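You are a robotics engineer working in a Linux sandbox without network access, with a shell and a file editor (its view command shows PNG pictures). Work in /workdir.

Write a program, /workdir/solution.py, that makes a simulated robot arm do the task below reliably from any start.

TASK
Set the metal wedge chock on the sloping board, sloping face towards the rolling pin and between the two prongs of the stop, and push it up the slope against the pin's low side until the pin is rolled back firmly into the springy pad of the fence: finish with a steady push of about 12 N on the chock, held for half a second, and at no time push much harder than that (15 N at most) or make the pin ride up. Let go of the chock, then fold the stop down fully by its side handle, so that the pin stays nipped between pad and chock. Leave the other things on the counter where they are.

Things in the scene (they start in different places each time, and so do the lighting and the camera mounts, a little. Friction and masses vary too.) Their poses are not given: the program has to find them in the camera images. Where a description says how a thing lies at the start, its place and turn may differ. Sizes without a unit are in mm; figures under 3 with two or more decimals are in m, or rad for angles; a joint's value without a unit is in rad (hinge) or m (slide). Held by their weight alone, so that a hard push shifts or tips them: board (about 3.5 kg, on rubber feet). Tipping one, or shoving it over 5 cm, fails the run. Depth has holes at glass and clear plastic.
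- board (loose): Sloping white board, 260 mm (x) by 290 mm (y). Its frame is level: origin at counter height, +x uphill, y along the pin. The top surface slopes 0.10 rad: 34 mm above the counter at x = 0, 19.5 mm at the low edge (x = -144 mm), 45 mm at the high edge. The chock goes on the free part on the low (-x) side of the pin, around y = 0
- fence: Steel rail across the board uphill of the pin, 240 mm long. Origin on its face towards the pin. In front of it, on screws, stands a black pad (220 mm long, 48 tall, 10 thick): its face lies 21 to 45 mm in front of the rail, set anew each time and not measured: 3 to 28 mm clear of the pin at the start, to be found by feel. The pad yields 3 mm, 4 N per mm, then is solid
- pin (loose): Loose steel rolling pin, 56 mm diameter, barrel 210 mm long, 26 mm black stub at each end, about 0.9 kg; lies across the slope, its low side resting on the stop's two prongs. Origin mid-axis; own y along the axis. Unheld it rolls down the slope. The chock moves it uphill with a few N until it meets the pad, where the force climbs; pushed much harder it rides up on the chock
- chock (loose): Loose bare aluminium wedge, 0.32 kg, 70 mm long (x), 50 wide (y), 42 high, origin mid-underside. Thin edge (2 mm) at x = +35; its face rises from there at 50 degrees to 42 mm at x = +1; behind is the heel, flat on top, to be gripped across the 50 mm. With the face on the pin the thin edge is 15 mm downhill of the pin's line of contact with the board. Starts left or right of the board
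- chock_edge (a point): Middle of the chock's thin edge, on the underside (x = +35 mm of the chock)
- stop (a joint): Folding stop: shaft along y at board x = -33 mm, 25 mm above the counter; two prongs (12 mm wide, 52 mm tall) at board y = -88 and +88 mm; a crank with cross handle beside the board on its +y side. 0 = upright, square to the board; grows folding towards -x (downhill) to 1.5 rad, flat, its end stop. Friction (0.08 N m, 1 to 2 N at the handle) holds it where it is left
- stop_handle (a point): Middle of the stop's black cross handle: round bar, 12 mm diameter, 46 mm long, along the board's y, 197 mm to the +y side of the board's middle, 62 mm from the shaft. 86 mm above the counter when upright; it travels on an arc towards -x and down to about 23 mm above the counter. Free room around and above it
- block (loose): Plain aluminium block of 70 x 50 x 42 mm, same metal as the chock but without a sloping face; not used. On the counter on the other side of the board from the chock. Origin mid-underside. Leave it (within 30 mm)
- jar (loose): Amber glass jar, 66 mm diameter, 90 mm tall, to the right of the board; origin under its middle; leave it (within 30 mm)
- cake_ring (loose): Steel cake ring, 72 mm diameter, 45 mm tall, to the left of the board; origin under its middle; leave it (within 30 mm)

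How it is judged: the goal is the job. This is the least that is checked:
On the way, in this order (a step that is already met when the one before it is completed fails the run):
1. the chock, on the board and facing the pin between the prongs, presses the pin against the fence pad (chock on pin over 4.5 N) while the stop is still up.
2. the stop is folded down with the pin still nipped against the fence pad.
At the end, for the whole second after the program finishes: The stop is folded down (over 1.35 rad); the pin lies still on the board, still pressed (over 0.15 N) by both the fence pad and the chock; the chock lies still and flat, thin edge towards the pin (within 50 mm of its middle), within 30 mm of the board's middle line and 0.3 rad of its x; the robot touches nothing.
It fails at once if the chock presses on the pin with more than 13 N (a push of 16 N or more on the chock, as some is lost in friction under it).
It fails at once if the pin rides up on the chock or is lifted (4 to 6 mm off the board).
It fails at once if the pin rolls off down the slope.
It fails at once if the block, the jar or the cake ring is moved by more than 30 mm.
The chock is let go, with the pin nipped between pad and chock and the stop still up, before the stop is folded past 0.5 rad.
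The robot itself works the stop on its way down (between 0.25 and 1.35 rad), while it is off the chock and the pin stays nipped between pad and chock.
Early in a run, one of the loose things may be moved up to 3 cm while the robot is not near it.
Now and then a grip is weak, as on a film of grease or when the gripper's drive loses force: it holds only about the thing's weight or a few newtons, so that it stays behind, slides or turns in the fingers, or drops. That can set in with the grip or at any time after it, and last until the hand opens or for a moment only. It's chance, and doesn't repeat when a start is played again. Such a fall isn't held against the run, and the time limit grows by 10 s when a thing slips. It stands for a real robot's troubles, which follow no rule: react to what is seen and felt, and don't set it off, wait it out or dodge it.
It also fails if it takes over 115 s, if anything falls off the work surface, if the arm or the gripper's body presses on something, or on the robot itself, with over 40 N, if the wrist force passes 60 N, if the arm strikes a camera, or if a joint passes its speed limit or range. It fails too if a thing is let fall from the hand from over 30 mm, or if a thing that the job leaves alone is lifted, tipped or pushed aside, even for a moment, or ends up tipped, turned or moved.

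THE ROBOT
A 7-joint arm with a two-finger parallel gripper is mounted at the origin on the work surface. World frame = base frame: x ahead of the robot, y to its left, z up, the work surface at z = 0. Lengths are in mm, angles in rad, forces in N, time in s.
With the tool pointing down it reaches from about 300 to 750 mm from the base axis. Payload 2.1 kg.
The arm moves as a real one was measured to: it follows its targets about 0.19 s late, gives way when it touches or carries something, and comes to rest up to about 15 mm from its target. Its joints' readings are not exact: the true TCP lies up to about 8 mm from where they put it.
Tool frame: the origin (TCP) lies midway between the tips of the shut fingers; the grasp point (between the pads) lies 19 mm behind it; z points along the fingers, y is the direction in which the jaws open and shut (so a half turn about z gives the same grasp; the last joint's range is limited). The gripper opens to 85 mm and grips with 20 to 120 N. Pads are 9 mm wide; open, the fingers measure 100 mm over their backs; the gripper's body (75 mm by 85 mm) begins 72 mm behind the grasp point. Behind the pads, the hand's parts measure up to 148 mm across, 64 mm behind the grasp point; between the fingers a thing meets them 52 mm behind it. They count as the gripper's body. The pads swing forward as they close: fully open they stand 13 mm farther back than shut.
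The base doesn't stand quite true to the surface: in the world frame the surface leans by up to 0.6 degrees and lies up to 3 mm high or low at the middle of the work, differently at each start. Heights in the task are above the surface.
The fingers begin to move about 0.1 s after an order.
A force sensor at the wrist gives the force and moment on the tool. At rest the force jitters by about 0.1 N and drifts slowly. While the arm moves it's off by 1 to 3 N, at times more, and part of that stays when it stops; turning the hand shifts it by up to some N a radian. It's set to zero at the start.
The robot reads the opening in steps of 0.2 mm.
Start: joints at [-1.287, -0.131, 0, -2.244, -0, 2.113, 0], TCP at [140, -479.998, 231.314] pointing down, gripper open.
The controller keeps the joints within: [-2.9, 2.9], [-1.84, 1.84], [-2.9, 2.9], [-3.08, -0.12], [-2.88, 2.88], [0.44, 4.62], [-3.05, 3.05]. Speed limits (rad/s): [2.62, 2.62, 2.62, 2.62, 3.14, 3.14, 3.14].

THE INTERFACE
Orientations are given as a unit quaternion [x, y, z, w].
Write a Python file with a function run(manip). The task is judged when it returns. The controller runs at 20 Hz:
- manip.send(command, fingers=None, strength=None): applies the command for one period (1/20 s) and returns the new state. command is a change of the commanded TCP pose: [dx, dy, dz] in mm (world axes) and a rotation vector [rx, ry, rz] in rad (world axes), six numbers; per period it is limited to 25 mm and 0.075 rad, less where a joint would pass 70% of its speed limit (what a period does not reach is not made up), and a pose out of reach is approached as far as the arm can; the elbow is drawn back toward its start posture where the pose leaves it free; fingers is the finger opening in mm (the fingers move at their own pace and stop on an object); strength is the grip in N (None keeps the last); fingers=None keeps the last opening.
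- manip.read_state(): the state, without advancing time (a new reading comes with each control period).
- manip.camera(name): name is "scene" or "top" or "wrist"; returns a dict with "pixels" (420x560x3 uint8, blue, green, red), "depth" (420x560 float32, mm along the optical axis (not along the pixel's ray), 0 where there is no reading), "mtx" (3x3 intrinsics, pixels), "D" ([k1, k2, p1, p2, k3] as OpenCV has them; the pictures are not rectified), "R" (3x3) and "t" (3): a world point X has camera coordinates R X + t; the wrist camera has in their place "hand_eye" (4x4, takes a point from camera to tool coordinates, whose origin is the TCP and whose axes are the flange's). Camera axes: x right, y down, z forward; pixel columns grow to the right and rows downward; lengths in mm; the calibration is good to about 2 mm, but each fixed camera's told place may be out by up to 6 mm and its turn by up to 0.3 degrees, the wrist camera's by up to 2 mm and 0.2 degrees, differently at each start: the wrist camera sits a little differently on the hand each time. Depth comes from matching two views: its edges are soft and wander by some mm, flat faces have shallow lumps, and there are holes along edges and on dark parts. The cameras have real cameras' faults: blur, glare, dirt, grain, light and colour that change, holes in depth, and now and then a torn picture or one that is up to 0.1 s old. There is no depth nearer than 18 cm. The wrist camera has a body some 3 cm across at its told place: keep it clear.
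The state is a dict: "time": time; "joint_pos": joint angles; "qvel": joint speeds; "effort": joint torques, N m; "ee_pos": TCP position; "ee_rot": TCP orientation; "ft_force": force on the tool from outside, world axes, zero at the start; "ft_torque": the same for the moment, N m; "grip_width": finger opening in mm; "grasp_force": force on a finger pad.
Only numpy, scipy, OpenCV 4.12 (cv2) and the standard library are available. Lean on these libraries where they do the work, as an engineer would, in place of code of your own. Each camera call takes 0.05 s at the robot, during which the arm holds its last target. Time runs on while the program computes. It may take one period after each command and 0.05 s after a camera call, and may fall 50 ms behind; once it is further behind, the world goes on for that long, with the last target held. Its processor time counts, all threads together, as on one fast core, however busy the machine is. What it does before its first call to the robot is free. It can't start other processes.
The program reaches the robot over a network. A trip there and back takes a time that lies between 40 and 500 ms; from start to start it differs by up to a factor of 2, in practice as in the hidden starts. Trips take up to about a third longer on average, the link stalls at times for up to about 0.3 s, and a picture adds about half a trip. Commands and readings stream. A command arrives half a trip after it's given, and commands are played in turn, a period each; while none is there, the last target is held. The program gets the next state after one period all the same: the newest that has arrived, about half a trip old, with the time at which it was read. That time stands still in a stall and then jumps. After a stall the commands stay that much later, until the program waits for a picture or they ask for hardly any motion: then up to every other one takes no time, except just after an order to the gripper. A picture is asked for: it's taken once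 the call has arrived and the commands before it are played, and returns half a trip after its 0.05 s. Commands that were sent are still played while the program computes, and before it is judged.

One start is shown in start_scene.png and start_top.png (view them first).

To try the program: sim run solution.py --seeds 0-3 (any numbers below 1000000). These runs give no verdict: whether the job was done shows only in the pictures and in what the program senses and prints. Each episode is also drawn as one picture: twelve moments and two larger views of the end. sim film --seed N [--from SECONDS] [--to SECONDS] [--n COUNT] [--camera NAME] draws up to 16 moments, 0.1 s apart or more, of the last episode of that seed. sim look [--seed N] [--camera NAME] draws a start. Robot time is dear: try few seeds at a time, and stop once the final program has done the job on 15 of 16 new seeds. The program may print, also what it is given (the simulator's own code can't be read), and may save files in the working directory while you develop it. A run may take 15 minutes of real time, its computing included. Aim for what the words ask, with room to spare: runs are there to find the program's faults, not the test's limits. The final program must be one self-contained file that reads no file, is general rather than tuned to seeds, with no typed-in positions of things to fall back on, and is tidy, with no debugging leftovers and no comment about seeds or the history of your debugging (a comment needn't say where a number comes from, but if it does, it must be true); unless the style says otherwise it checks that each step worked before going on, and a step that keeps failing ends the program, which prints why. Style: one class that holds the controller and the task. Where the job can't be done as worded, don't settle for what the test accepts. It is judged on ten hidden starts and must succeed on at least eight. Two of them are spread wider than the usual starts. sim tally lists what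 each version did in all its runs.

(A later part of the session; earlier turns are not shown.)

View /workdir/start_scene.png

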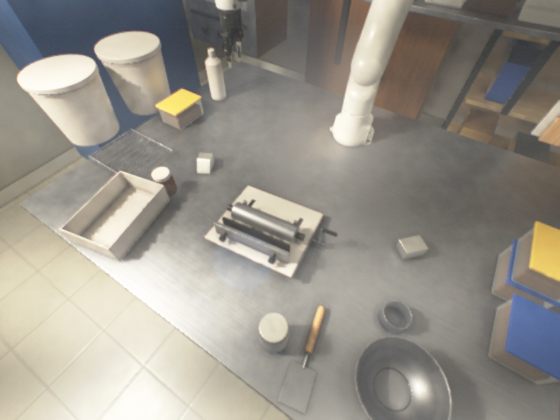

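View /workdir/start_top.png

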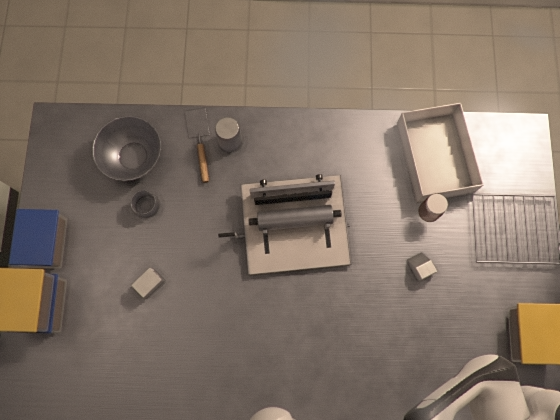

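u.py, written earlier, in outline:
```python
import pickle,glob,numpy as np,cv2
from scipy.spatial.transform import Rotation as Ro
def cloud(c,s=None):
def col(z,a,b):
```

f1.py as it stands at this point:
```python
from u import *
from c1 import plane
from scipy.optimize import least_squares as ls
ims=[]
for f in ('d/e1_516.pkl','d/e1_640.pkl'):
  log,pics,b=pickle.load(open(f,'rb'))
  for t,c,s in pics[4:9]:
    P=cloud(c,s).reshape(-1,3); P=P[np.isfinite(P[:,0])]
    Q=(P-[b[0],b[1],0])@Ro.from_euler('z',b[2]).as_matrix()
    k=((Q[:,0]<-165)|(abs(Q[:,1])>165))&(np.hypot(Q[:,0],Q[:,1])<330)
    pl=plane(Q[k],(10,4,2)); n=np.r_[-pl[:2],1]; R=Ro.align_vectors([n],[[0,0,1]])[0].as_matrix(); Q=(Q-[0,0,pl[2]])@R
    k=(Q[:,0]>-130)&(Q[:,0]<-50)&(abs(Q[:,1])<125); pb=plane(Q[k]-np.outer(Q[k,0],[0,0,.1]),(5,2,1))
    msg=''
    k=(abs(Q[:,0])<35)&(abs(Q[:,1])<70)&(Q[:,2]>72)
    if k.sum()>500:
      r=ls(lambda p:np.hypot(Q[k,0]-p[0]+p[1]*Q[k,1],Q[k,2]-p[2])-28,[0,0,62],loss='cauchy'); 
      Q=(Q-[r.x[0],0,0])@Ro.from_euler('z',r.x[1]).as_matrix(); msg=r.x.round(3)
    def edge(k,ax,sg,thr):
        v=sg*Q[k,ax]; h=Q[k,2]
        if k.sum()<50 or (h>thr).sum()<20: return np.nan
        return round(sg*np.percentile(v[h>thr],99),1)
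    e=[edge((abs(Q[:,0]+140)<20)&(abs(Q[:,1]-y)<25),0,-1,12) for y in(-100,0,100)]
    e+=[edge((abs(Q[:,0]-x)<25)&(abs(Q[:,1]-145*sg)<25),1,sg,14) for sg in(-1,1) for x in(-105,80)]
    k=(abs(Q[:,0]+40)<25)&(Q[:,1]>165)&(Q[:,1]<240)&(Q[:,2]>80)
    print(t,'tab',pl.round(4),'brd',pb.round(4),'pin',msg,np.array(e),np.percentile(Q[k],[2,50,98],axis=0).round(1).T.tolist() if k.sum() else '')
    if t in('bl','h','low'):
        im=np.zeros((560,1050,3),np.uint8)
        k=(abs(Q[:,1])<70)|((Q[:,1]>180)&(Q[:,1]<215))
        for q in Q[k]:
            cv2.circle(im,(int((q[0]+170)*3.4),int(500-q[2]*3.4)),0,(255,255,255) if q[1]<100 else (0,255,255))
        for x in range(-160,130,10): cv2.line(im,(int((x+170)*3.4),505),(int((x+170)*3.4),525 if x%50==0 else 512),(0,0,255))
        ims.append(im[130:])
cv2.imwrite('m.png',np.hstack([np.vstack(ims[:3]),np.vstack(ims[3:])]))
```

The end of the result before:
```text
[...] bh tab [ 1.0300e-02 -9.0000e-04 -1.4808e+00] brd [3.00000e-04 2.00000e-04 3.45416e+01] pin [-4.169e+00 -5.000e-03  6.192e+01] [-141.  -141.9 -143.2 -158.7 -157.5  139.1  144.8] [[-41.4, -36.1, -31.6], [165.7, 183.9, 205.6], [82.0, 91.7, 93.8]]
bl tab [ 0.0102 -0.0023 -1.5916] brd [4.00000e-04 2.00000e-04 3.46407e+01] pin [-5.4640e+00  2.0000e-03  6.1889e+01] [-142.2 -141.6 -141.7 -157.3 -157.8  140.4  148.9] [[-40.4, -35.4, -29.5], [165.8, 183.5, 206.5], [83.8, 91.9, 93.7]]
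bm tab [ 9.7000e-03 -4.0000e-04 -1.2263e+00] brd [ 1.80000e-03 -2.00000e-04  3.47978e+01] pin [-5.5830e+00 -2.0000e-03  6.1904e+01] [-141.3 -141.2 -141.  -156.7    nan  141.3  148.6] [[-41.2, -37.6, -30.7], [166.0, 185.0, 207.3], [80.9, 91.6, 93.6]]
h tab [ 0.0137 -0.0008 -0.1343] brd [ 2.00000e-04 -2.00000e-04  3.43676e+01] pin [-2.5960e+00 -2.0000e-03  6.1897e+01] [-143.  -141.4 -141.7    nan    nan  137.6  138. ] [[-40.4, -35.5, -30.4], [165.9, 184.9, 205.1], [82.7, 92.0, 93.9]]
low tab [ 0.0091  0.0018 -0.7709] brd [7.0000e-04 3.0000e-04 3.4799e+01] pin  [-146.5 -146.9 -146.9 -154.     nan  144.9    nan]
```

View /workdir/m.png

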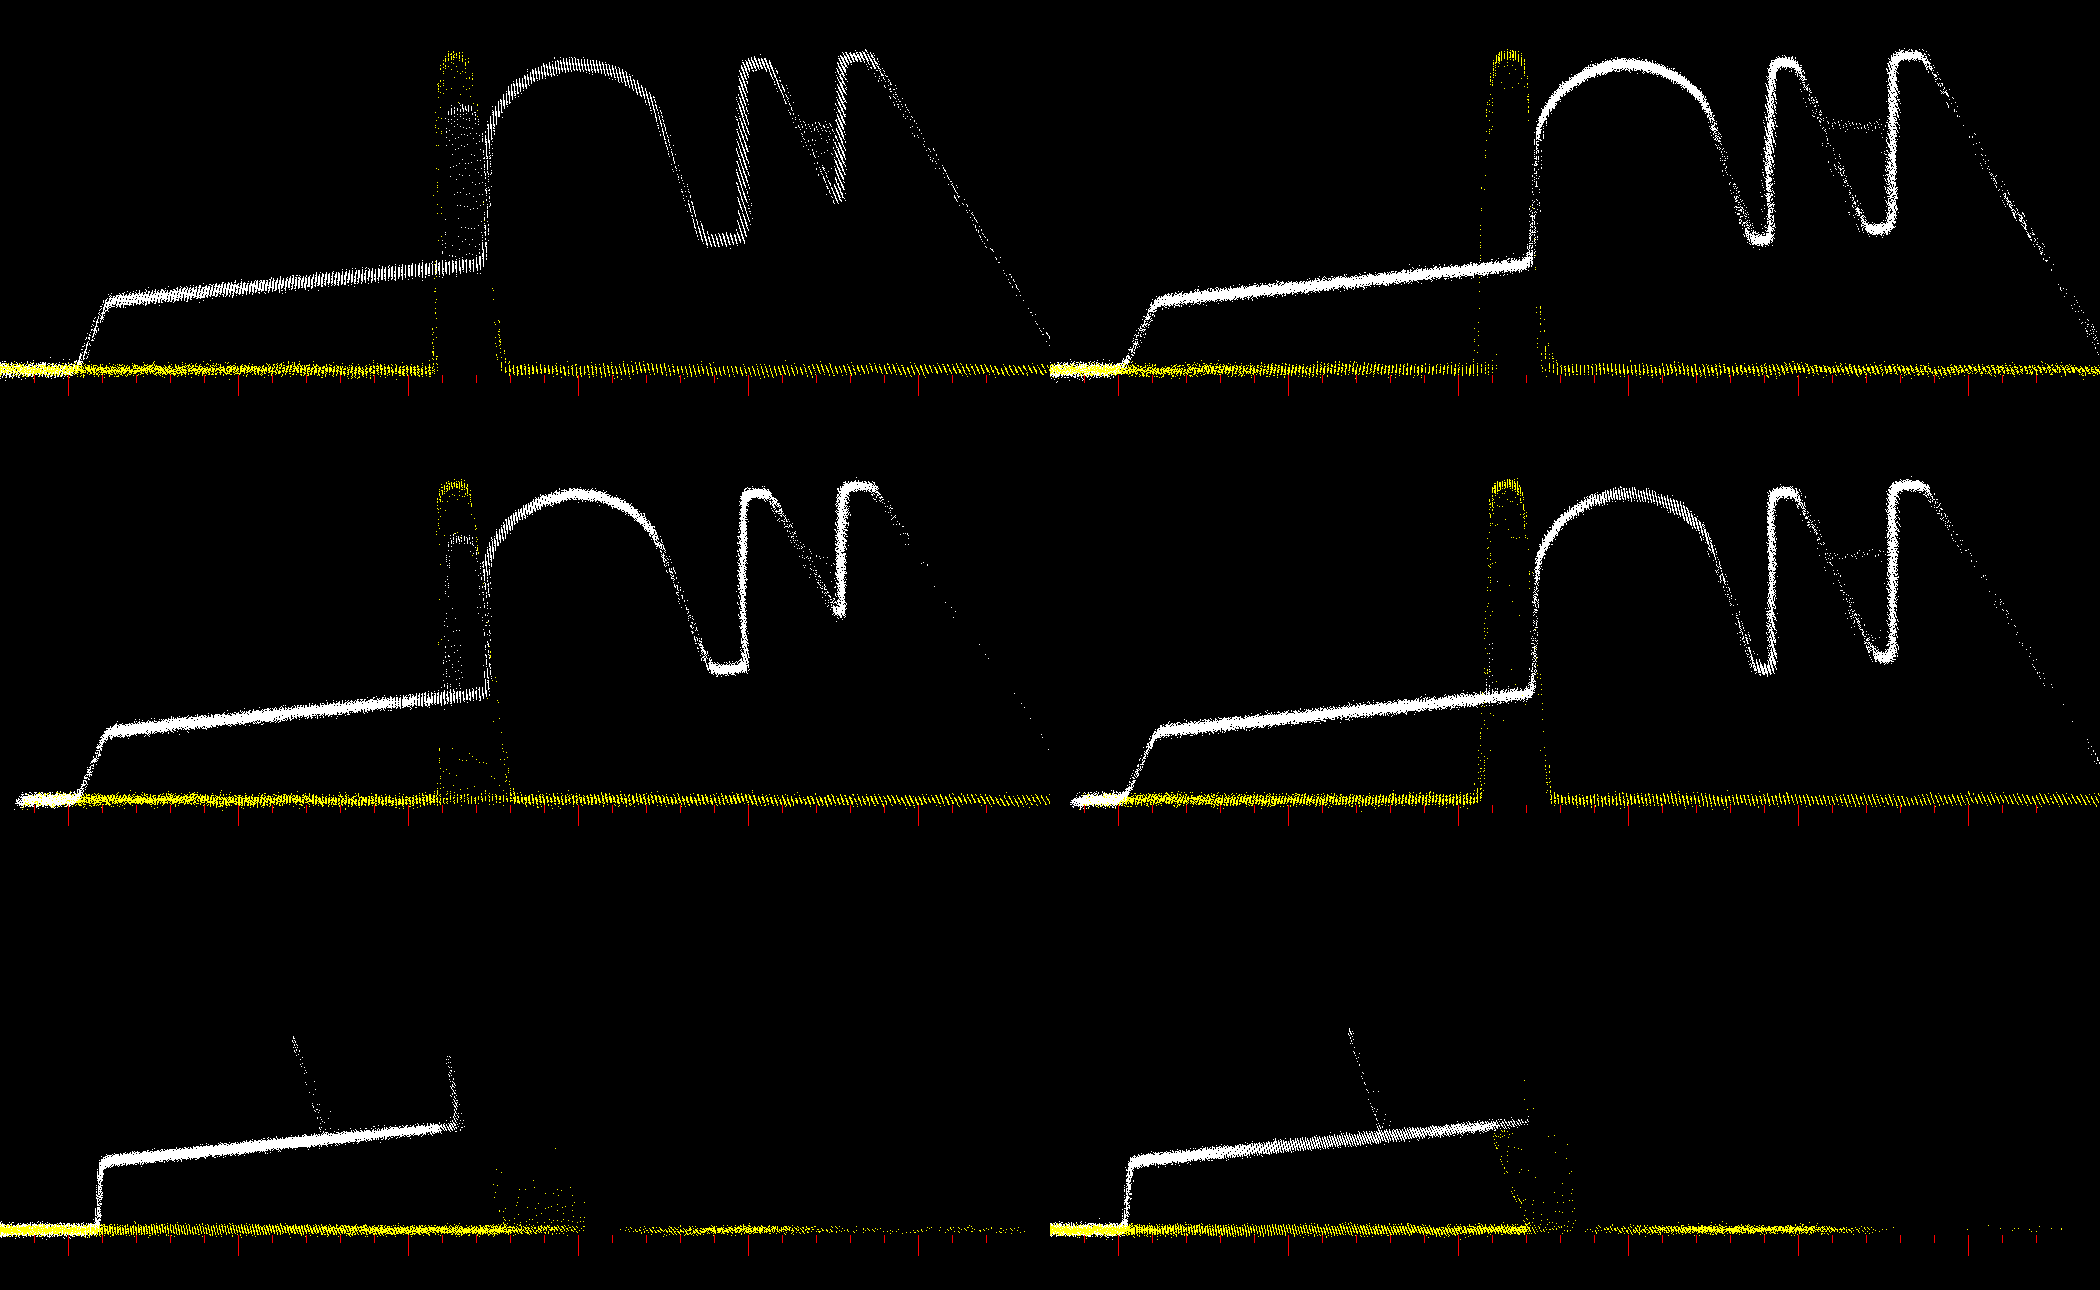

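```bash
cd /workdir; cat > solution.py <<'E'
"""Chock a rolling pin against the fence pad of a sloping board, then fold the stop.

The top camera finds the board and the aluminium pieces roughly; the wrist camera's depth
then measures them against their known shapes. The chock is carried low to the board and
set down, and is pushed at its heel with the fingertips under force control. Pushed so, it
lies flat and squares itself to the pin, and the push can be let off slowly, so that the
pad's spring cannot kick it back. Lengths are in mm, angles in rad, forces in N.
"""
import cv2
import numpy as np
from scipy import ndimage
from scipy.optimize import least_squares
from scipy.spatial.transform import Rotation

DT = 0.05
START_TCP, START_YAW = (140.0, -479.998, 231.314), -1.287

# Board frame: level, x uphill, origin on the counter.
SLOPE, BOARD_Z = 0.10, 34.0
LOW_EDGE, HIGH_EDGE, HALF_WIDTH = -144.0, 116.0, 148.0
PIN_R, PRONG_Y = 28.0, 88.0
SHAFT_X, SHAFT_Z, CRANK = -33.0, 25.0, 62.0
HANDLE_Y, HANDLE_R, FOLDED = 197.0, 6.0, 1.5

# Chock frame: origin mid-underside, thin edge at +x. A face is (outward normal, offset).
FACE = np.radians(50)
CHOCK_FACES = np.array([[0, 0, 1, 42], [np.sin(FACE), 0, np.cos(FACE), 35 * np.sin(FACE) + 2 * np.cos(FACE)],
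                        [-1, 0, 0, 35], [0, 1, 0, 25], [0, -1, 0, 25], [0, 0, -1, 0]])
CHOCK_TO_PIN = 50.0         # from its origin to the pin's line of contact, face on the pin
GRIP_AT = (-9.0, 0.0, 12.0)  # TCP on the heel, close to the centre of mass

PUSH, PUSH_ABORT = 12.0, 14.0
TIP_HEIGHT = 12.0           # fingertips above the board when pushing: low, not to tip the chock
TIP_LEAD = 0.25             # lean of the hand, so that only the tips touch the heel
MAP_CELL, MAP_ORIGIN, MAP_SHAPE = 4.0, np.array([150.0, -700.0]), (190, 350)


def pose(xyz=(0, 0, 0), yaw=0.0, pitch=0.0):
    """4x4 transform; a positive pitch raises the x axis."""
    T = np.eye(4)
    T[:3, :3] = Rotation.from_euler("ZY", [yaw, -pitch]).as_matrix()
    T[:3, 3] = xyz
    return T


def hand(xyz, yaw=0.0, pitch=0.0):
    """Pose of the tool pointing down, with its x axis at the given yaw."""
    return pose(xyz, yaw, pitch) @ np.diag([1.0, -1.0, -1.0, 1.0])


def shifted(T, step):
    """T moved by a translation (3) or a translation and rotation vector (6), world axes."""
    T = T.copy()
    T[:3, 3] += step[:3]
    if len(step) == 6:
        T[:3, :3] = Rotation.from_rotvec(step[3:]).as_matrix() @ T[:3, :3]
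    return T


def between(A, B):
    """The six-number step that takes pose A to pose B."""
    return np.r_[B[:3, 3] - A[:3, 3], Rotation.from_matrix(B[:3, :3] @ A[:3, :3].T).as_rotvec()]


def local(T, points):
    return (points - T[:3, 3]) @ T[:3, :3]


def yaw_of(T):
    return np.arctan2(T[1, 0], T[0, 0])


SURFACE = pose((0, 0, BOARD_Z), pitch=SLOPE)    # the board's top: x up the slope, z its normal


class ChockTask:
    def __init__(self, manip):
        self.manip = manip
        self.state = manip.read_state()
        self.goal = hand(START_TCP, START_YAW)  # where the TCP should be
        self.target = self.goal.copy()          # what the controller was told
        self.trim = np.zeros(6)                 # their difference: makes up for sag and stiction
        self.force_zero = np.zeros(3)
        self.carrying = False
        self.heights = None                     # coarse height map of the counter
        self.board = None

    # ------------------------------------------------------------------ controller

    @property
    def tcp(self):
        T = pose(self.state["ee_pos"])
        T[:3, :3] = Rotation.from_quat(self.state["ee_rot"]).as_matrix()
        return T

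    @property
    def force(self):
        return self.state["ft_force"] - self.force_zero

    @property
    def slope(self):
        return self.board @ SURFACE

    def say(self, text):
        print(f"[{self.state['time']:5.1f} s] {text}")

    def tick(self, **gripper):
        wanted = shifted(self.goal, self.trim)
        self.state = self.manip.send(between(self.target, wanted), **gripper)
        self.target = wanted

    def wait(self, seconds, **gripper):
        for _ in range(round(seconds / DT)):
            self.tick(**gripper)

    def rest(self):
        """Wait until the readings show that the arm has stopped."""
        self.wait(0.4)
        recent = []
        for _ in range(40):
            self.tick()
            recent = [s for s in recent if self.state["time"] - s["time"] < 0.35] + [self.state]
            if (self.state["time"] - recent[0]["time"] > 0.14
                    and np.linalg.norm(self.state["ee_pos"] - recent[0]["ee_pos"]) < 0.5):
                return

    def tare(self):
        samples = []
        for _ in range(6):
            self.tick()
            samples.append(self.state["ft_force"])
        self.force_zero = np.mean(samples, axis=0)

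    def set_fingers(self, opening, strength=None):
        """Order an opening and wait until the fingers have reached it or stopped."""
        first, widths = self.state["grip_width"], []
        self.tick(fingers=opening, strength=strength)
        for _ in range(60):
            self.tick()
            widths.append((self.state["time"], self.state["grip_width"]))
            now, width = widths[-1]
            earlier = [w for t, w in widths if now - t > 0.2]
            if abs(width - opening) < 1.5 or (abs(width - first) > 2 and earlier and abs(width - earlier[-1]) < 0.3):
                break
        return self.state["grip_width"]

    def dropped(self):
        return self.carrying and self.state["grip_width"] < 42

    def move(self, goal, speed=300.0, **gripper):
        """Smooth straight move through free space, cut short if the chock is lost."""
        start, trim = self.goal, self.trim
        step = between(start, goal)
        seconds = 1.5 * max(np.linalg.norm(step[:3]) / speed, np.linalg.norm(step[3:]) / 1.2) + 0.2
        for u in np.linspace(0, 1, int(seconds / DT) + 1)[1:]:
            if self.dropped():
                return
            u = u * u * (3 - 2 * u)
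            self.goal, self.trim = shifted(start, u * step), (1 - u) * trim
            self.tick(**gripper)

    def approach(self, goal, speed, touch):
        """Slow straight move from rest, trimmed onto its line by the measured pose.

        Stops and returns True when the force against the motion passes `touch`.
        """
        start = self.goal
        step = between(start, goal)
        length = np.linalg.norm(step[:3])
        axis = step[:3] / length
        done, overtime = 0.0, 0.0
        while overtime < 2.0 and not self.dropped():
            if -self.force @ axis > touch:
                return True
            done = min(length, done + DT * min(speed, 8 + 3 * (length - done)))
            self.goal = shifted(start, step * done / length)
            error = between(self.tcp, self.goal)
            behind = error[:3] @ axis
            if done == length:
                overtime += DT
                if behind < 2.5:
                    break
            if overtime < 0.5:
                error[:3] -= behind * axis      # this part is mostly the link's and the arm's delay
            self.trim = self.trim + DT * 1.0 * error
            self.tick()
        return False

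    # ------------------------------------------------------------------ perception

    def cloud(self, name):
        """World points of a depth picture (NaN in holes), and a mask of the smeared depth edges."""
        cam = self.manip.camera(name)
        self.state = self.manip.read_state()
        depth = np.where(cam["depth"] > 0, cam["depth"], np.nan)
        pixels = np.indices(depth.shape, np.float32)[::-1].reshape(2, -1).T
        rays = cv2.undistortPoints(pixels[:, None].copy(), cam["mtx"], cam["D"]).reshape(*depth.shape, 2)
        points = np.dstack([rays * depth[..., None], depth])
        smeared = ~(np.hypot(*np.gradient(depth)) * cam["mtx"][0, 0] < 2.5 * depth)
        if "hand_eye" in cam:
            return local(np.linalg.inv(self.tcp @ cam["hand_eye"]), points), smeared
        return (points - cam["t"]) @ cam["R"], smeared

    @staticmethod
    def counter_plane(points, tolerances):
        """Coefficients of z = a x + b y + c for the counter."""
        points = points[np.abs(points[:, 2]) < 1.2 * tolerances[0]][::7]
        if len(points) < 200:
            return np.zeros(3)
        rows = np.c_[points[:, :2], np.ones(len(points))]
        plane = np.array([0, 0, np.median(points[:, 2])])
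        for tolerance in tolerances:
            near = np.abs(points[:, 2] - rows @ plane) < tolerance
            plane = np.linalg.lstsq(rows[near], points[near, 2], rcond=None)[0]
        return plane

    def map_counter(self):
        """Height map above the counter, from the top camera."""
        points = self.cloud("top")[0].reshape(-1, 3)
        cells = (points[:, :2] - MAP_ORIGIN) / MAP_CELL
        inside = ((cells >= 0) & (cells < MAP_SHAPE)).all(axis=1) & (points[:, 2] > -40)
        points, index = points[inside], np.ravel_multi_index(cells[inside].astype(int).T, MAP_SHAPE)
        plane = self.counter_plane(points, (25, 10, 6))
        height = points[:, 2] - points[:, :2] @ plane[:2] - plane[2]
        count, total = (np.bincount(index, w, np.prod(MAP_SHAPE)).reshape(MAP_SHAPE) for w in (None, height))
        nearest = ndimage.distance_transform_edt(count == 0, return_distances=False, return_indices=True)
        self.heights = (total / np.maximum(count, 1))[tuple(nearest)].astype(np.float32)

    def board_in_map(self):
        """Rough board pose: the best match of its relief, or None."""
        gx, gy = (np.indices((101, 101)) - 50) * MAP_CELL
        heights, matches = np.clip(self.heights, 0, 100), []
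        for yaw in np.arange(-1.2, 1.21, 0.05):
            x, y = np.cos(yaw) * gx + np.sin(yaw) * gy, np.cos(yaw) * gy - np.sin(yaw) * gx
            relief = np.where((x > LOW_EDGE) & (x < HIGH_EDGE) & (abs(y) < HALF_WIDTH), BOARD_Z + SLOPE * x, 0)
            relief[(abs(x) < PIN_R) & (abs(y) < 105)] = 85
            relief[(abs(x - 62) < 22) & (abs(y) < 115)] = 75
            scores = cv2.matchTemplate(heights, relief.astype(np.float32), cv2.TM_CCOEFF_NORMED)
            _, score, _, (col, row) = cv2.minMaxLoc(scores)
            matches.append((score, row, col, yaw))
        score, row, col, yaw = max(matches)
        return pose((*(MAP_ORIGIN + (np.array([row, col]) + 50.5) * MAP_CELL), 0), yaw) if score > 0.7 else None

    def pieces_in_map(self):
        """Places of chock-sized things, the most chock-like in volume and height first."""
        labels, count = ndimage.label(ndimage.binary_opening(ndimage.gaussian_filter(self.heights, 0.8) > 20))
        pieces = []
        for label in range(1, count + 1):
            blob = labels == label
            place = np.r_[MAP_ORIGIN + (np.argwhere(blob).mean(axis=0) + 0.5) * MAP_CELL, 0]
            top = np.percentile(self.heights[blob], 90)
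            if 1400 < blob.sum() * MAP_CELL ** 2 < 6500 and 28 < top < 56 and 280 < np.linalg.norm(place) < 790:
                volume = self.heights[ndimage.binary_dilation(blob, iterations=3)].sum() * MAP_CELL ** 2
                pieces.append((abs(volume / 113e3 - 1) + max(0, abs(top - 42) - 4) / 15, tuple(place)))
        return [np.array(place) for _, place in sorted(pieces)]

    def view(self):
        """Wrist picture: world points, edge mask, and the board's frame levelled on the counter in it."""
        points, smeared = self.cloud("wrist")
        x, y, _ = np.moveaxis(local(self.board, points), -1, 0)
        off_board = (x < LOW_EDGE - 25) | (x > HIGH_EDGE + 25) | (abs(y) > HALF_WIDTH + 25)
        near = np.linalg.norm(points[..., :2] - self.tcp[:2, 3], axis=-1) < 350
        a, b, c = self.counter_plane(points[off_board & near & ~smeared], (14, 5, 2))
        x0, y0 = self.board[:2, 3]
        frame = shifted(pose(yaw=yaw_of(self.board)), np.array([x0, y0, a * x0 + b * y0 + c, b, -a, 0]))
        return points, smeared, frame

    @staticmethod
    def fit_outline(points, frame):
        """Board frame corrected by the three edges of its free low part, or None."""
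        points = points[np.isfinite(points[..., 0])]
        for slack in (45, 15):
            x, y, z = local(frame, points).T
            top = (abs(z - BOARD_Z - SLOPE * x) < 3 + 0.1 * slack) & (x > LOW_EDGE - slack) & (x < -50) \
                & (abs(y) < HALF_WIDTH + slack)
            x, y = x[top], y[top]
            rows = []       # factors of (dx, dy, dyaw), and the offset seen
            for at in range(-110, 111, 20):
                strip = x[abs(y - at) < 10]
                if len(strip) > 100:
                    rows.append([1, 0, -at, np.percentile(strip, 0.5) - LOW_EDGE])
            for at in range(-125, -54, 10):
                strip = y[abs(x - at) < 5]
                if len(strip) > 200:
                    rows.append([0, 1, at, np.percentile(strip, 0.2) + HALF_WIDTH])
                    rows.append([0, 1, at, np.percentile(strip, 99.8) - HALF_WIDTH])
            if len(rows) < 12:
                return None
            rows = np.array(rows)
            fit = least_squares(lambda p: rows[:, :3] @ p - rows[:, 3], np.zeros(3), loss="soft_l1", x_scale="jac")
            frame = frame @ pose((fit.x[0], fit.x[1], 0), fit.x[2])
        return frame if np.percentile(abs(fit.fun), 70) < 3.5 else None

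    def fit_pin(self, points):
        """Place of the pin's axis up the slope, its height above the board and its skew, or None."""
        u, y, n = local(self.slope, points).T
        barrel = (u > -30) & (u < 50) & (abs(y) < 75) & (n > 38) & (n < 66)
        u, y, n = u[barrel][::3], y[barrel][::3], n[barrel][::3]
        if len(u) < 300:
            return None

        def off(p):
            return np.hypot(u - p[0] + p[2] * y, n - p[1]) - PIN_R
        start = max(([at, PIN_R, 0] for at in range(-6, 38, 2)), key=lambda p: (abs(off(p)) < 1.5).sum())
        fit = least_squares(off, start, loss="cauchy", f_scale=0.7, x_scale="jac")
        return fit.x if (abs(fit.fun) < 1.5).mean() > 0.5 else None

    def fit_pad(self, points, pin):
        """Place of the pad's face up the slope, from the front of its top, or None."""
        u, y, n = local(self.slope, points).T
        top = (u > pin + PIN_R - 4) & (u < 75) & (abs(y) < 100) & (abs(n - 49) < 4)
        return np.percentile(u[top], 2) if top.sum() > 100 else None

    def fit_stop(self, points):
        """Angle of the stop, from where its handle lies on its arc, or None."""
        x, y, z = local(self.board, points).T
        on_arc = (abs(y - HANDLE_Y) < 20) & (z > 12) & (abs(np.hypot(x - SHAFT_X, z - SHAFT_Z) - CRANK) < 14)
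        bar = np.c_[x[on_arc], z[on_arc]]
        angles = np.arange(-0.1, FOLDED + 0.15, 0.01)
        votes = []
        for angle in angles:
            offset = bar - self.handle_at(angle)[::2]
            votes.append(np.sum(np.exp(-(np.linalg.norm(offset, axis=1) - HANDLE_R) ** 2 / 4) * (offset[:, 1] > 2)))
        return angles[np.argmax(votes)] if max(votes) > 15 else None

    @staticmethod
    def fit_chock(points, smeared, frame, guess, pin=0.0):
        """Pose of the chock-shaped thing nearest to `guess`, or None if it has another shape."""
        x, y, z = np.moveaxis(local(frame, points), -1, 0)
        u, _, n = np.moveaxis(local(frame @ SURFACE, points), -1, 0)
        over_board = (x > LOW_EDGE - 6) & (x < HIGH_EDGE + 15) & (abs(y) < HALF_WIDTH + 8)
        fittings = (u > pin - PIN_R - 4) | ((abs(abs(y) - PRONG_Y) < 16) & (u > -48))
        height = np.where(over_board, n, z)
        raised = (height > 6) & (height < 74) & ~(over_board & fittings) & ~smeared
        labels, count = ndimage.label(ndimage.binary_opening(raised & (height > 25), iterations=2))
        middles = [points[labels == k].mean(axis=0) for k in np.flatnonzero(np.bincount(labels.ravel()) > 350)[1:]]
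        middle = min(middles, key=lambda m: np.linalg.norm((m - guess)[:2]), default=None)
        if middle is None or np.linalg.norm((middle - guess)[:2]) > 110:
            return None
        body = points[raised & (np.linalg.norm((points - middle)[..., :2], axis=-1) < 52)]
        body = body[::max(1, len(body) // 600)]

        def faces(T):
            return local(T, body) @ CHOCK_FACES[:, :3].T - CHOCK_FACES[:, 3]

        def misfit(T):
            return np.minimum(abs(faces(T).max(axis=1)), 6).sum()
        level = shifted(pose(), np.r_[middle, between(pose(), frame)[3:5], 0])
        starts = [level @ pose(yaw=yaw) @ pose((13, 0, -40)) for yaw in np.arange(0, 2 * np.pi, np.pi / 12)]
        fits = []
        for start in sorted(starts, key=misfit)[:3]:
            fit = least_squares(lambda p: np.r_[faces(shifted(start, p)).max(axis=1), 0.02 * p[:3]], np.zeros(6),
                                loss="soft_l1", x_scale=[1, 1, 1, .03, .03, .03], max_nfev=25)
            fits.append(shifted(start, fit.x))
        chock = min(fits, key=misfit)
        on_surface = abs(faces(chock).max(axis=1)) < 2
        on_face = on_surface & (faces(chock).argmax(axis=1) == 1) & (local(chock, body)[:, 2] < 37)
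        if on_surface.mean() < 0.8 or on_face.mean() < 0.08:
            return None
        return chock @ pose((0, np.percentile(local(chock, body[on_surface])[:, 1], [2, 98]).mean(), 0))

    @staticmethod
    def handle_at(angle):
        return np.array([SHAFT_X - CRANK * np.sin(angle + SLOPE), HANDLE_Y, SHAFT_Z + CRANK * np.cos(angle + SLOPE)])

    # ------------------------------------------------------------------ looking

    def rise(self, height=150.0):
        if self.goal[2, 3] < height - 20:
            self.move(shifted(self.goal, np.array([0, 0, height - self.goal[2, 3]])), 220)

    def inspect_board(self, need=()):
        """Look down on the board, update its pose and measure what is on it."""
        self.rise(130)
        for attempt in range(4):
            self.move(self.board @ hand((25 + 12 * attempt, 25 + 15 * (attempt % 2), 165)), fingers=85)
            self.rest()
            points, smeared, frame = self.view()
            frame = self.fit_outline(points, frame)
            if frame is None:
                continue
            self.board = frame
            solid = points[~smeared]
            pin = self.fit_pin(solid)
            if pin is None:
                continue
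            seen = {"pin": pin[0], "lift": pin[1] - PIN_R, "skew": pin[2], "pad": self.fit_pad(solid, pin[0]),
                    "stop": self.fit_stop(points[np.isfinite(points[..., 0])]), "chock": None}
            if "chock" in need:
                seen["chock"] = self.fit_chock(points, smeared, frame, (self.slope @ (-65, 0, 0, 1))[:3], pin[0])
            if attempt > 0 or all(seen[key] is not None for key in need):
                return seen
        raise RuntimeError("the board and the pin cannot be made out by the wrist camera")

    def inspect_piece(self, place):
        """Look down on a place; the chock's pose if it is there."""
        self.rise()
        for back in (45, 65):
            self.move(pose((*place[:2], 150), yaw_of(self.board)) @ hand((back, 0, 0)), fingers=85)
            self.rest()
            chock = self.fit_chock(*self.view(), place)
            if chock is not None:
                return chock
        return None

    def find_chock(self, last_seen=None):
        if last_seen is not None:
            chock = self.inspect_piece(last_seen)
            if chock is not None:
                return chock
        for attempt in range(2):
            if attempt or last_seen is not None:
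                self.move(hand((300, -200, 250), -0.6))     # out of the top camera's way
                self.map_counter()
            for place in self.pieces_in_map()[:3]:
                chock = self.inspect_piece(place)
                if chock is not None:
                    return chock
        raise RuntimeError("the chock is not to be found lying on its underside")

    # ------------------------------------------------------------------ task

    def find_board(self):
        for _ in range(3):
            self.map_counter()
            self.board = self.board_in_map()
            if self.board is not None:
                return self.inspect_board()
        raise RuntimeError("the board is not to be found in the top camera's picture")

    def pick(self, chock):
        """Grip the heel; returns the TCP's pose in the chock's frame, or None."""
        grip = chock @ hand(GRIP_AT)
        wrist_turn = np.angle(np.exp(1j * (yaw_of(grip) - np.arctan2(grip[1, 3], grip[0, 3]))))
        if abs(wrist_turn) > 2.8 or chock[2, 2] < 0.75:
            raise RuntimeError("the chock lies so that the hand cannot grip its heel")
        self.move(chock @ hand(np.add(GRIP_AT, (0, 0, 55))), 200, fingers=76)
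        self.rest()
        self.tare()
        self.approach(grip, 45, touch=6)
        if local(chock, self.tcp[:3, 3])[2] < 30 and abs(self.set_fingers(0, 60) - 50) < 4:
            held = np.linalg.inv(chock) @ self.tcp
            held[1, 3] = 0      # the jaws centre it
            self.carrying = True
            return held
        self.say("the grip missed")
        self.set_fingers(76)
        return None

    def carry(self, chock, held):
        """Carry the chock low, round the board's low edge and clear of the handle, to above its place."""
        x, y, z = local(self.board, chock[:3, 3])
        corner = self.board @ pose((-135, max(y, 300) if y > 180 and x > -100 else y, 0), pitch=SLOPE)
        ready = self.slope @ pose((-95, 0, 22))
        height = max(z + 25, 42)
        if abs(y) > 250:
            cells = MAP_ORIGIN + (np.argwhere(ndimage.median_filter(self.heights, 3) > 25) + 0.5) * MAP_CELL
            tops = self.heights[ndimage.median_filter(self.heights, 3) > 25]
            in_way = np.linalg.norm(cells[:, None] - np.linspace(chock[:2, 3], corner[:2, 3], 12), axis=2).min(axis=1) < 48
            in_way &= np.linalg.norm(cells - chock[:2, 3], axis=1) > 75
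            height = max(height, min(tops[in_way].max(initial=0), 100) + 18)
        self.move(shifted(chock, np.array([0, 0, height - z])) @ held, 100)
        self.move(shifted(corner, height * self.board[:3, 2]) @ held, 220)
        self.move(ready @ held, 220)
        self.rest()

    def set_down(self, held):
        """Lower the chock on to the board by feel, its face a little short of the pin."""
        points, _, frame = self.view()
        frame = self.fit_outline(points, frame)
        if frame is not None and (abs(between(self.board, frame)) > (6, 6, 6, 1, 1, 0.04)).any():
            self.say("the board has been moved")
            self.board = frame
        self.tare()
        place = -CHOCK_TO_PIN - 9
        if not self.approach(self.slope @ pose((place, 0, 10)) @ held, 35, touch=5):
            self.approach(self.slope @ pose((place, 0, -8)) @ held, 10, touch=2.2)

    def place_chock(self):
        """Bring the chock to the board, picking it up again if it slips or lands badly."""
        chock = self.find_chock()
        for _ in range(4):
            self.say(f"chock at {chock[:3, 3].round()}, heading {yaw_of(chock):.2f}")
            held = self.pick(chock)
            where = chock[:3, 3]
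            if held is not None:
                self.carry(chock, held)
                if not self.dropped():
                    self.set_down(held)
                lost, self.carrying = self.dropped(), False
                where = self.tcp[:3, 3]
                self.set_fingers(76)
                if lost:
                    self.say("the chock slipped out of the fingers")
                else:
                    seen = self.inspect_board(("chock", "pad"))
                    if seen["chock"] is not None and self.seated(seen, gap=(-3, 35), side=15, skew=0.15):
                        return seen
                    self.say("the chock is not lying as it should")
            chock = self.find_chock(where)
        raise RuntimeError("the chock could not be set on the board")

    def seated(self, seen, gap, side, skew):
        """Whether the chock lies flat on the board, facing the pin, with a gap in the given range."""
        chock = np.linalg.inv(self.slope) @ seen["chock"]
        u, y, n = chock[:3, 3]
        return (gap[0] < seen["pin"] - CHOCK_TO_PIN - u < gap[1] and abs(y) < side and abs(n) < 5
                and abs(yaw_of(chock)) < skew and chock[2, 2] > 0.99)

    def nipped(self, seen):
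        return (seen["chock"] is not None and self.seated(seen, gap=(-3, 3), side=28, skew=0.25)
                and (seen["pad"] is None or seen["pad"] - seen["pin"] - PIN_R < 3))

    def push(self, chock):
        """Push the heel up the slope until the force holds at PUSH; returns whether it did."""
        axes = self.slope[:3, :3]
        u, y, _ = local(self.slope, (chock @ (-35, 0, 0, 1))[:3])
        self.move(self.slope @ hand((u - 20, y, 60), pitch=TIP_LEAD), 200, fingers=12, strength=60)
        self.rest()
        self.tare()
        if self.approach(self.slope @ hand((u - 14, y, TIP_HEIGHT), pitch=TIP_LEAD), 40, touch=5):
            return False
        self.rest()
        self.tare()
        force, steady_since, peak, done = np.zeros(3), None, 0.0, False
        for _ in range(round(25 / DT)):
            force += 0.5 * (self.force @ axes - force)
            push, tip, now = -force[0], local(self.slope, self.tcp[:3, 3]), self.state["time"]
            peak = max(peak, push)
            steady_since = (steady_since or now) if abs(push - PUSH) < 0.7 else None
            done = steady_since is not None and now - steady_since > 0.8
            if done or push > PUSH_ABORT or tip[0] > -CHOCK_TO_PIN - 35 + 40:
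                break
            # Free, the tips hold their line; on the heel they follow it, bearing down a little.
            contact = np.clip((push - 0.7) / 2, 0, 0.85)
            velocity = (1 - contact) * 0.9 * (np.array([0, y, TIP_HEIGHT]) - tip) \
                + contact * 1.0 * (force - (0, 0, 0.15 * push))
            velocity[0] = np.clip(1.0 * (PUSH + 0.2 - push), -4, 6)
            self.goal = shifted(self.goal, axes @ velocity * DT)
            self.tick()
        self.say(f"push {push:.1f} N (peak {peak:.1f} N), {'held' if done else 'not held'}")
        self.ease_off(axes)
        return done

    def ease_off(self, axes):
        """Draw back slowly, so that the chock settles against the pad's spring without overshoot."""
        start, force = self.tcp[:3, 3], self.force @ axes
        for _ in range(round(15 / DT)):
            force += 0.5 * (self.force @ axes - force)
            if (start - self.tcp[:3, 3]) @ axes[:, 0] > 6:
                return
            velocity = 1.0 * (force + (0, 0, 0.15 * force[0]))
            velocity[0] = -np.clip(2.0 - force[0], 4, 8)
            self.goal = shifted(self.goal, axes @ velocity * DT)
            self.tick()

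    def nip_pin(self, seen):
        for _ in range(3):
            pushed = self.push(seen["chock"])
            self.move(shifted(self.goal, self.slope[:3, :3] @ (-14, 0, 45)), 120)
            seen = self.inspect_board(("chock", "pad"))
            if pushed and self.nipped(seen):
                return seen
            self.say("the pin is not nipped yet")
            if seen["chock"] is None or not self.seated(seen, gap=(-3, 35), side=22, skew=0.25):
                break
        raise RuntimeError("the pin could not be nipped between pad and chock")

    def turn_handle(self, angle):
        """Grip the handle across its bar and lead it down its arc to the end stop."""
        def grip(at, above=0.0):
            return self.board @ hand(self.handle_at(at) + (0, 4, above - 13), np.pi / 2)
        self.move(grip(angle, 135 - self.handle_at(angle)[2]), fingers=40)
        if angle > 0.5:
            self.move(grip(angle, 45), 200)
        self.rest()
        self.tare()
        if self.approach(grip(angle), 45, touch=6) or abs(self.set_fingers(0, 20) - 2 * HANDLE_R) < 0 \
                or abs(self.state["grip_width"] - 2 * HANDLE_R) > 4:
            self.say("the grip on the handle missed")
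        else:
            for _ in range(round(10 / DT)):
                outward = self.board[:3, :3] @ (self.handle_at(angle) - (SHAFT_X, HANDLE_Y, SHAFT_Z)) / CRANK
                across = self.board[:3, 1]
                tip_height = local(self.board, self.tcp[:3, 3])[2]
                at_end = angle > 1.35 and self.force[2] > 9
                if at_end or angle > FOLDED + 0.45 or tip_height < 4 or np.linalg.norm(self.force) > 22:
                    break
                angle += DT * (0.5 if angle < 1.3 else 0.17)
                self.goal = shifted(grip(min(angle, FOLDED)), -CRANK * max(0, angle - FOLDED) * self.board[:3, 2])
                self.trim[:3] += DT * 0.6 * (outward * (self.force @ outward) + across * (self.force @ across))
                self.tick()
            self.move(shifted(self.goal, 0.6 * between(self.goal, self.tcp)[:3]), 40)     # unload the arm
        self.set_fingers(36)

    def fold_stop(self, seen):
        for _ in range(3):
            self.turn_handle(seen["stop"] or 0.0)
            seen = self.inspect_board(("chock", "stop"))
            self.say(f"stop seen at {seen['stop']}")
            if seen["stop"] is not None and seen["stop"] > FOLDED - 0.08:
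                return seen
        raise RuntimeError("the stop could not be folded down")

    def run(self):
        try:
            self.find_board()
            seen = self.fold_stop(self.nip_pin(self.place_chock()))
            if not self.nipped(seen):
                self.nip_pin(seen)
            self.say("done: the pin is nipped and the stop is down")
        except RuntimeError as reason:
            self.say(f"giving up: {reason}")


def run(manip):
    ChockTask(manip).run()
E
cat > hooks.py <<'E'

import pickle,sys,time
class Spy:
    def __init__(s,m): s.m=m; s.log=[]; s.pics=[]; s.task=None
    def read_state(s): return s.m.read_state()
    def send(s,c,**k):
        st=s.m.send(c,**k); f=sys._getframe(1); names=[]
        while f and len(names)<5: names.append(f.f_code.co_name); f=f.f_back
        s.log.append((names,shifted(s.task.goal,s.task.trim),s.task.force_zero.copy(),st)); return st
    def camera(s,n):
        c=s.m.camera(n); s.pics.append((n,c,s.m.read_state(),None if s.task.board is None else s.task.board.copy())); return c
class Dev(ChockTask):
    def inspect_board(s,need=()):
        r=super().inspect_board(need); c=r['chock']
        if c is not None: c=np.linalg.inv(s.slope)@c; c=np.r_[c[:3,3],Rotation.from_matrix(c[:3,:3]).as_rotvec()].round(3).tolist()
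        s.say('  board %s %.3f seen %s chock %s'%(s.board[:3,3].round(1),yaw_of(s.board),{k:None if v is None else round(float(v),3) for k,v in r.items() if k!='chock'},c)); return r
    #EXTRA
def run(manip):
    sp=Spy(manip); t=Dev(sp); sp.task=t
    try: t.run()
    finally:
        fn='d/r_%d.pkl'%(time.time()*100%1e7); print(fn); pickle.dump((sp.log,sp.pics,t.board),open(fn,'wb'))
E
cat > off.py <<'E'
import pickle,time,numpy as np
from solution import *
class Fake:
    def __init__(s,c,st): s.c,s.st=c,st
    def camera(s,n): return s.c
    def read_state(s): return s.st
def task(c,st,board):
    t=ChockTask(Fake(c,st)); t.board=board; return t
if __name__=='__main__':
  for f in ('d/e1_516.pkl','d/e1_640.pkl'):
    log,pics,b=pickle.load(open(f,'rb'))
    for tag,c,s in pics:
        t=task(c,s,pose((b[0],b[1],0),b[2])); t0=time.process_time(); P,sm,fr=t.view(); t1=time.process_time()
        if tag.startswith('blob'):
            ch=t.fit_chock(P,sm,fr,s['ee_pos']-[70,0,0]); print(tag,None if ch is None else between(pose(),ch).round(3),t1-t0,time.process_time()-t1)
        else:
            fr=t.fit_outline(P,fr)
            if fr is None: print(tag,None); continue
            t.board=fr; pin=t.fit_pin(P[~sm]); print(tag,between(pose(),fr).round(3),pin,None if pin is None else t.fit_pad(P[~sm],pin[0]),t.fit_stop(P[np.isfinite(P[...,0])]),time.process_time()-t1)
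E
OMP_NUM_THREADS=1 python3 off.py
```

```text
blob115_170 [ 4.44464e+02 -3.91729e+02  2.31800e+00 -2.30000e-02  7.00000e-03
 -1.75000e-01] 0.07073348300000004 0.07973248899999996
blob115_110 [ 4.44741e+02 -3.90532e+02  2.21200e+00 -1.70000e-02  2.00000e-03
 -2.02000e-01] 0.05833826399999997 0.06317939000000006
blob144_170 None 0.04956237799999996 0.09611999300000007
blob144_110 None 0.04871776399999983 0.10381284000000002
bh [ 5.28039e+02  6.31270e+01  1.18000e+00 -8.00000e-03 -1.00000e-03
  2.76000e-01] [-1.35203359e+00  2.79151740e+01 -3.59532232e-04] 48.64979002089902 0.00999999999999994 0.057354241999999944
bl [ 5.27062e+02  6.46220e+01  9.69000e-01 -8.00000e-03 -1.00000e-03
  2.74000e-01] [-1.71821630e+00  2.80070761e+01  2.69151368e-03] 48.34159045185128 0.019999999999999934 0.0641479410000001
bm [ 5.26284e+02  6.62870e+01  1.17000e+00 -7.00000e-03 -0.00000e+00
  2.78000e-01] [-1.49734749e+00  2.80908889e+01 -2.01945287e-03] 47.936060075735 0.00999999999999994 0.059732984999999905
h None
low [ 5.24664e+02  6.88240e+01  1.29100e+00 -5.00000e-03  0.00000e+00
  2.80000e-01] None None None 0.04624322099999989
blob187_170 None 0.05716670800000001 0.09002227399999985
blob187_110 None 0.04949917800000003 0.10970216700000002
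blob128_170 [ 4.99333e+02  3.82074e+02  8.08000e-01  1.30000e-02 -7.00000e-03
 -9.10000e-02] 0.053382215000000066 0.0825063410000002
blob128_110 [ 4.98100e+02  3.82969e+02  1.12600e+00  9.00000e-03 -1.60000e-02
 -6.70000e-02] 0.052607356999999855 0.07269337800000031
bh [ 6.37336e+02 -8.82120e+01 -1.49900e+00 -2.00000e-03 -1.00000e-02
 -2.40000e-01] [-1.17357929e+00  2.82286102e+01 -5.39154041e-03] 42.163710413164786 -5.551115123125783e-17 0.060086996999999975
bl [ 6.36101e+02 -8.78150e+01 -1.58500e+00 -3.00000e-03 -1.00000e-02
 -2.39000e-01] [-1.19289638e+00  2.81774400e+01  1.53174655e-03] 42.365404999354865 -5.551115123125783e-17 0.06189182999999998
bm [ 6.3648e+02 -8.6927e+01 -1.2300e+00 -2.0000e-03 -1.0000e-02 -2.4500e-01] [-1.35533704e+00  2.82110255e+01  2.88773607e-03] 41.420522866519164 0.029999999999999943 0.06223923499999984
h None
low [ 6.36287e+02 -8.38210e+01 -7.75000e-01  1.00000e-03 -9.00000e-03
 -2.39000e-01] None None None 0.04815001899999993
```

```bash
cd /workdir; python3 - <<'E'
s=open('solution.py').read()
s=s.replace('''or abs(self.set_fingers(0, 20) - 2 * HANDLE_R) < 0 \\
                or abs(self.state["grip_width"] - 2 * HANDLE_R) > 4:''','''or abs(self.set_fingers(0, 20) - 2 * HANDLE_R) > 4:''')
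s=s.replace("(6, 6, 6, 1, 1, 0.04)","(6, 8, 6, 1, 1, 0.04)")
open('solution.py','w').write(s)
E
cat > go.sh <<'E'
cat solution.py hooks.py > dev.py; sim run dev.py --seeds $1
E
cat > pl.py <<'E'
from u import *
import sys
from solution import SURFACE,local
log,pics,B=pickle.load(open(sys.argv[1],'rb')); keys=sys.argv[2].split(',')
S=B@SURFACE if 'push' in keys or 'set_down' in keys else B
L=[l for l in log if any(k in l[0] for k in keys)]
R=S[:3,:3]; t=[l[3]['time'] for l in L]
c=local(S,np.array([l[1][:3,3] for l in L])); p=local(S,np.array([l[3]['ee_pos'] for l in L])); f=np.array([l[3]['ft_force']-l[2] for l in L])@R
re=[(Ro.from_quat(l[3]['ee_rot'])*Ro.from_matrix(l[1][:3,:3]).inv()).as_rotvec()@R for l in L]
plot([('u cmd,meas',t,np.c_[c[:,0],p[:,0]]),('n cmd,meas',t,np.clip(np.c_[c[:,2],p[:,2]],-30,100 if S is B else 35)),('y',t,np.c_[c[:,1],p[:,1]]),('f',t,f),('roterr',t,np.clip(re,-.04,.04)),('w',t,[l[3]['grip_width'] for l in L])],'p.png',H=210)
E
sh go.sh 1
```

```text
seed 1: ran (86.16 s, 0.78 s of it while the program computed)
  peaks (forces smoothed over 0.04 s; joint_speed as a share of its limit): {'wrist_N': 25.07, 'joint_speed': 0.71}
  printed:
    [  5.7 s]   board [527.2  65.4   1. ] 0.277 seen {'pin': -1.581, 'lift': -0.033, 'skew': 0.003, 'pad': 48.563, 'stop': 0.02} chock None
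    [  9.9 s] chock at [ 446. -390.    2.], heading -0.21
    [ 32.1 s]   board [526.9  65.    1. ] 0.277 seen {'pin': -1.571, 'lift': -0.019, 'skew': -0.0, 'pad': 48.562, 'stop': 0.01} chock [-57.513, -5.546, 0.509, -0.002, 0.0, 0.007]
    [ 52.4 s] push 12.1 N (peak 12.2 N), held
    [ 65.2 s]   board [5.273e+02 6.510e+01 2.000e-01] 0.276 seen {'pin': 20.175, 'lift': 0.029, 'skew': -0.002, 'pad': 49.397, 'stop': 0.02} chock [-29.298, -4.722, 0.598, 0.001, -0.003, 0.031]
    [ 84.6 s]   board [526.8  64.7   1.2] 0.277 seen {'pin': 20.144, 'lift': 0.05, 'skew': -0.001, 'pad': 49.608, 'stop': 1.49} chock [-29.272, -4.931, 0.502, 0.006, -0.0, 0.018]
    [ 84.6 s] stop seen at 1.489999999999999
    [ 84.6 s] done: the pin is nipped and the stop is down
    d/r_1857576.pkl
seed 1 drawn, picture: /workdir/pics/film_7_1.png
1 run
```

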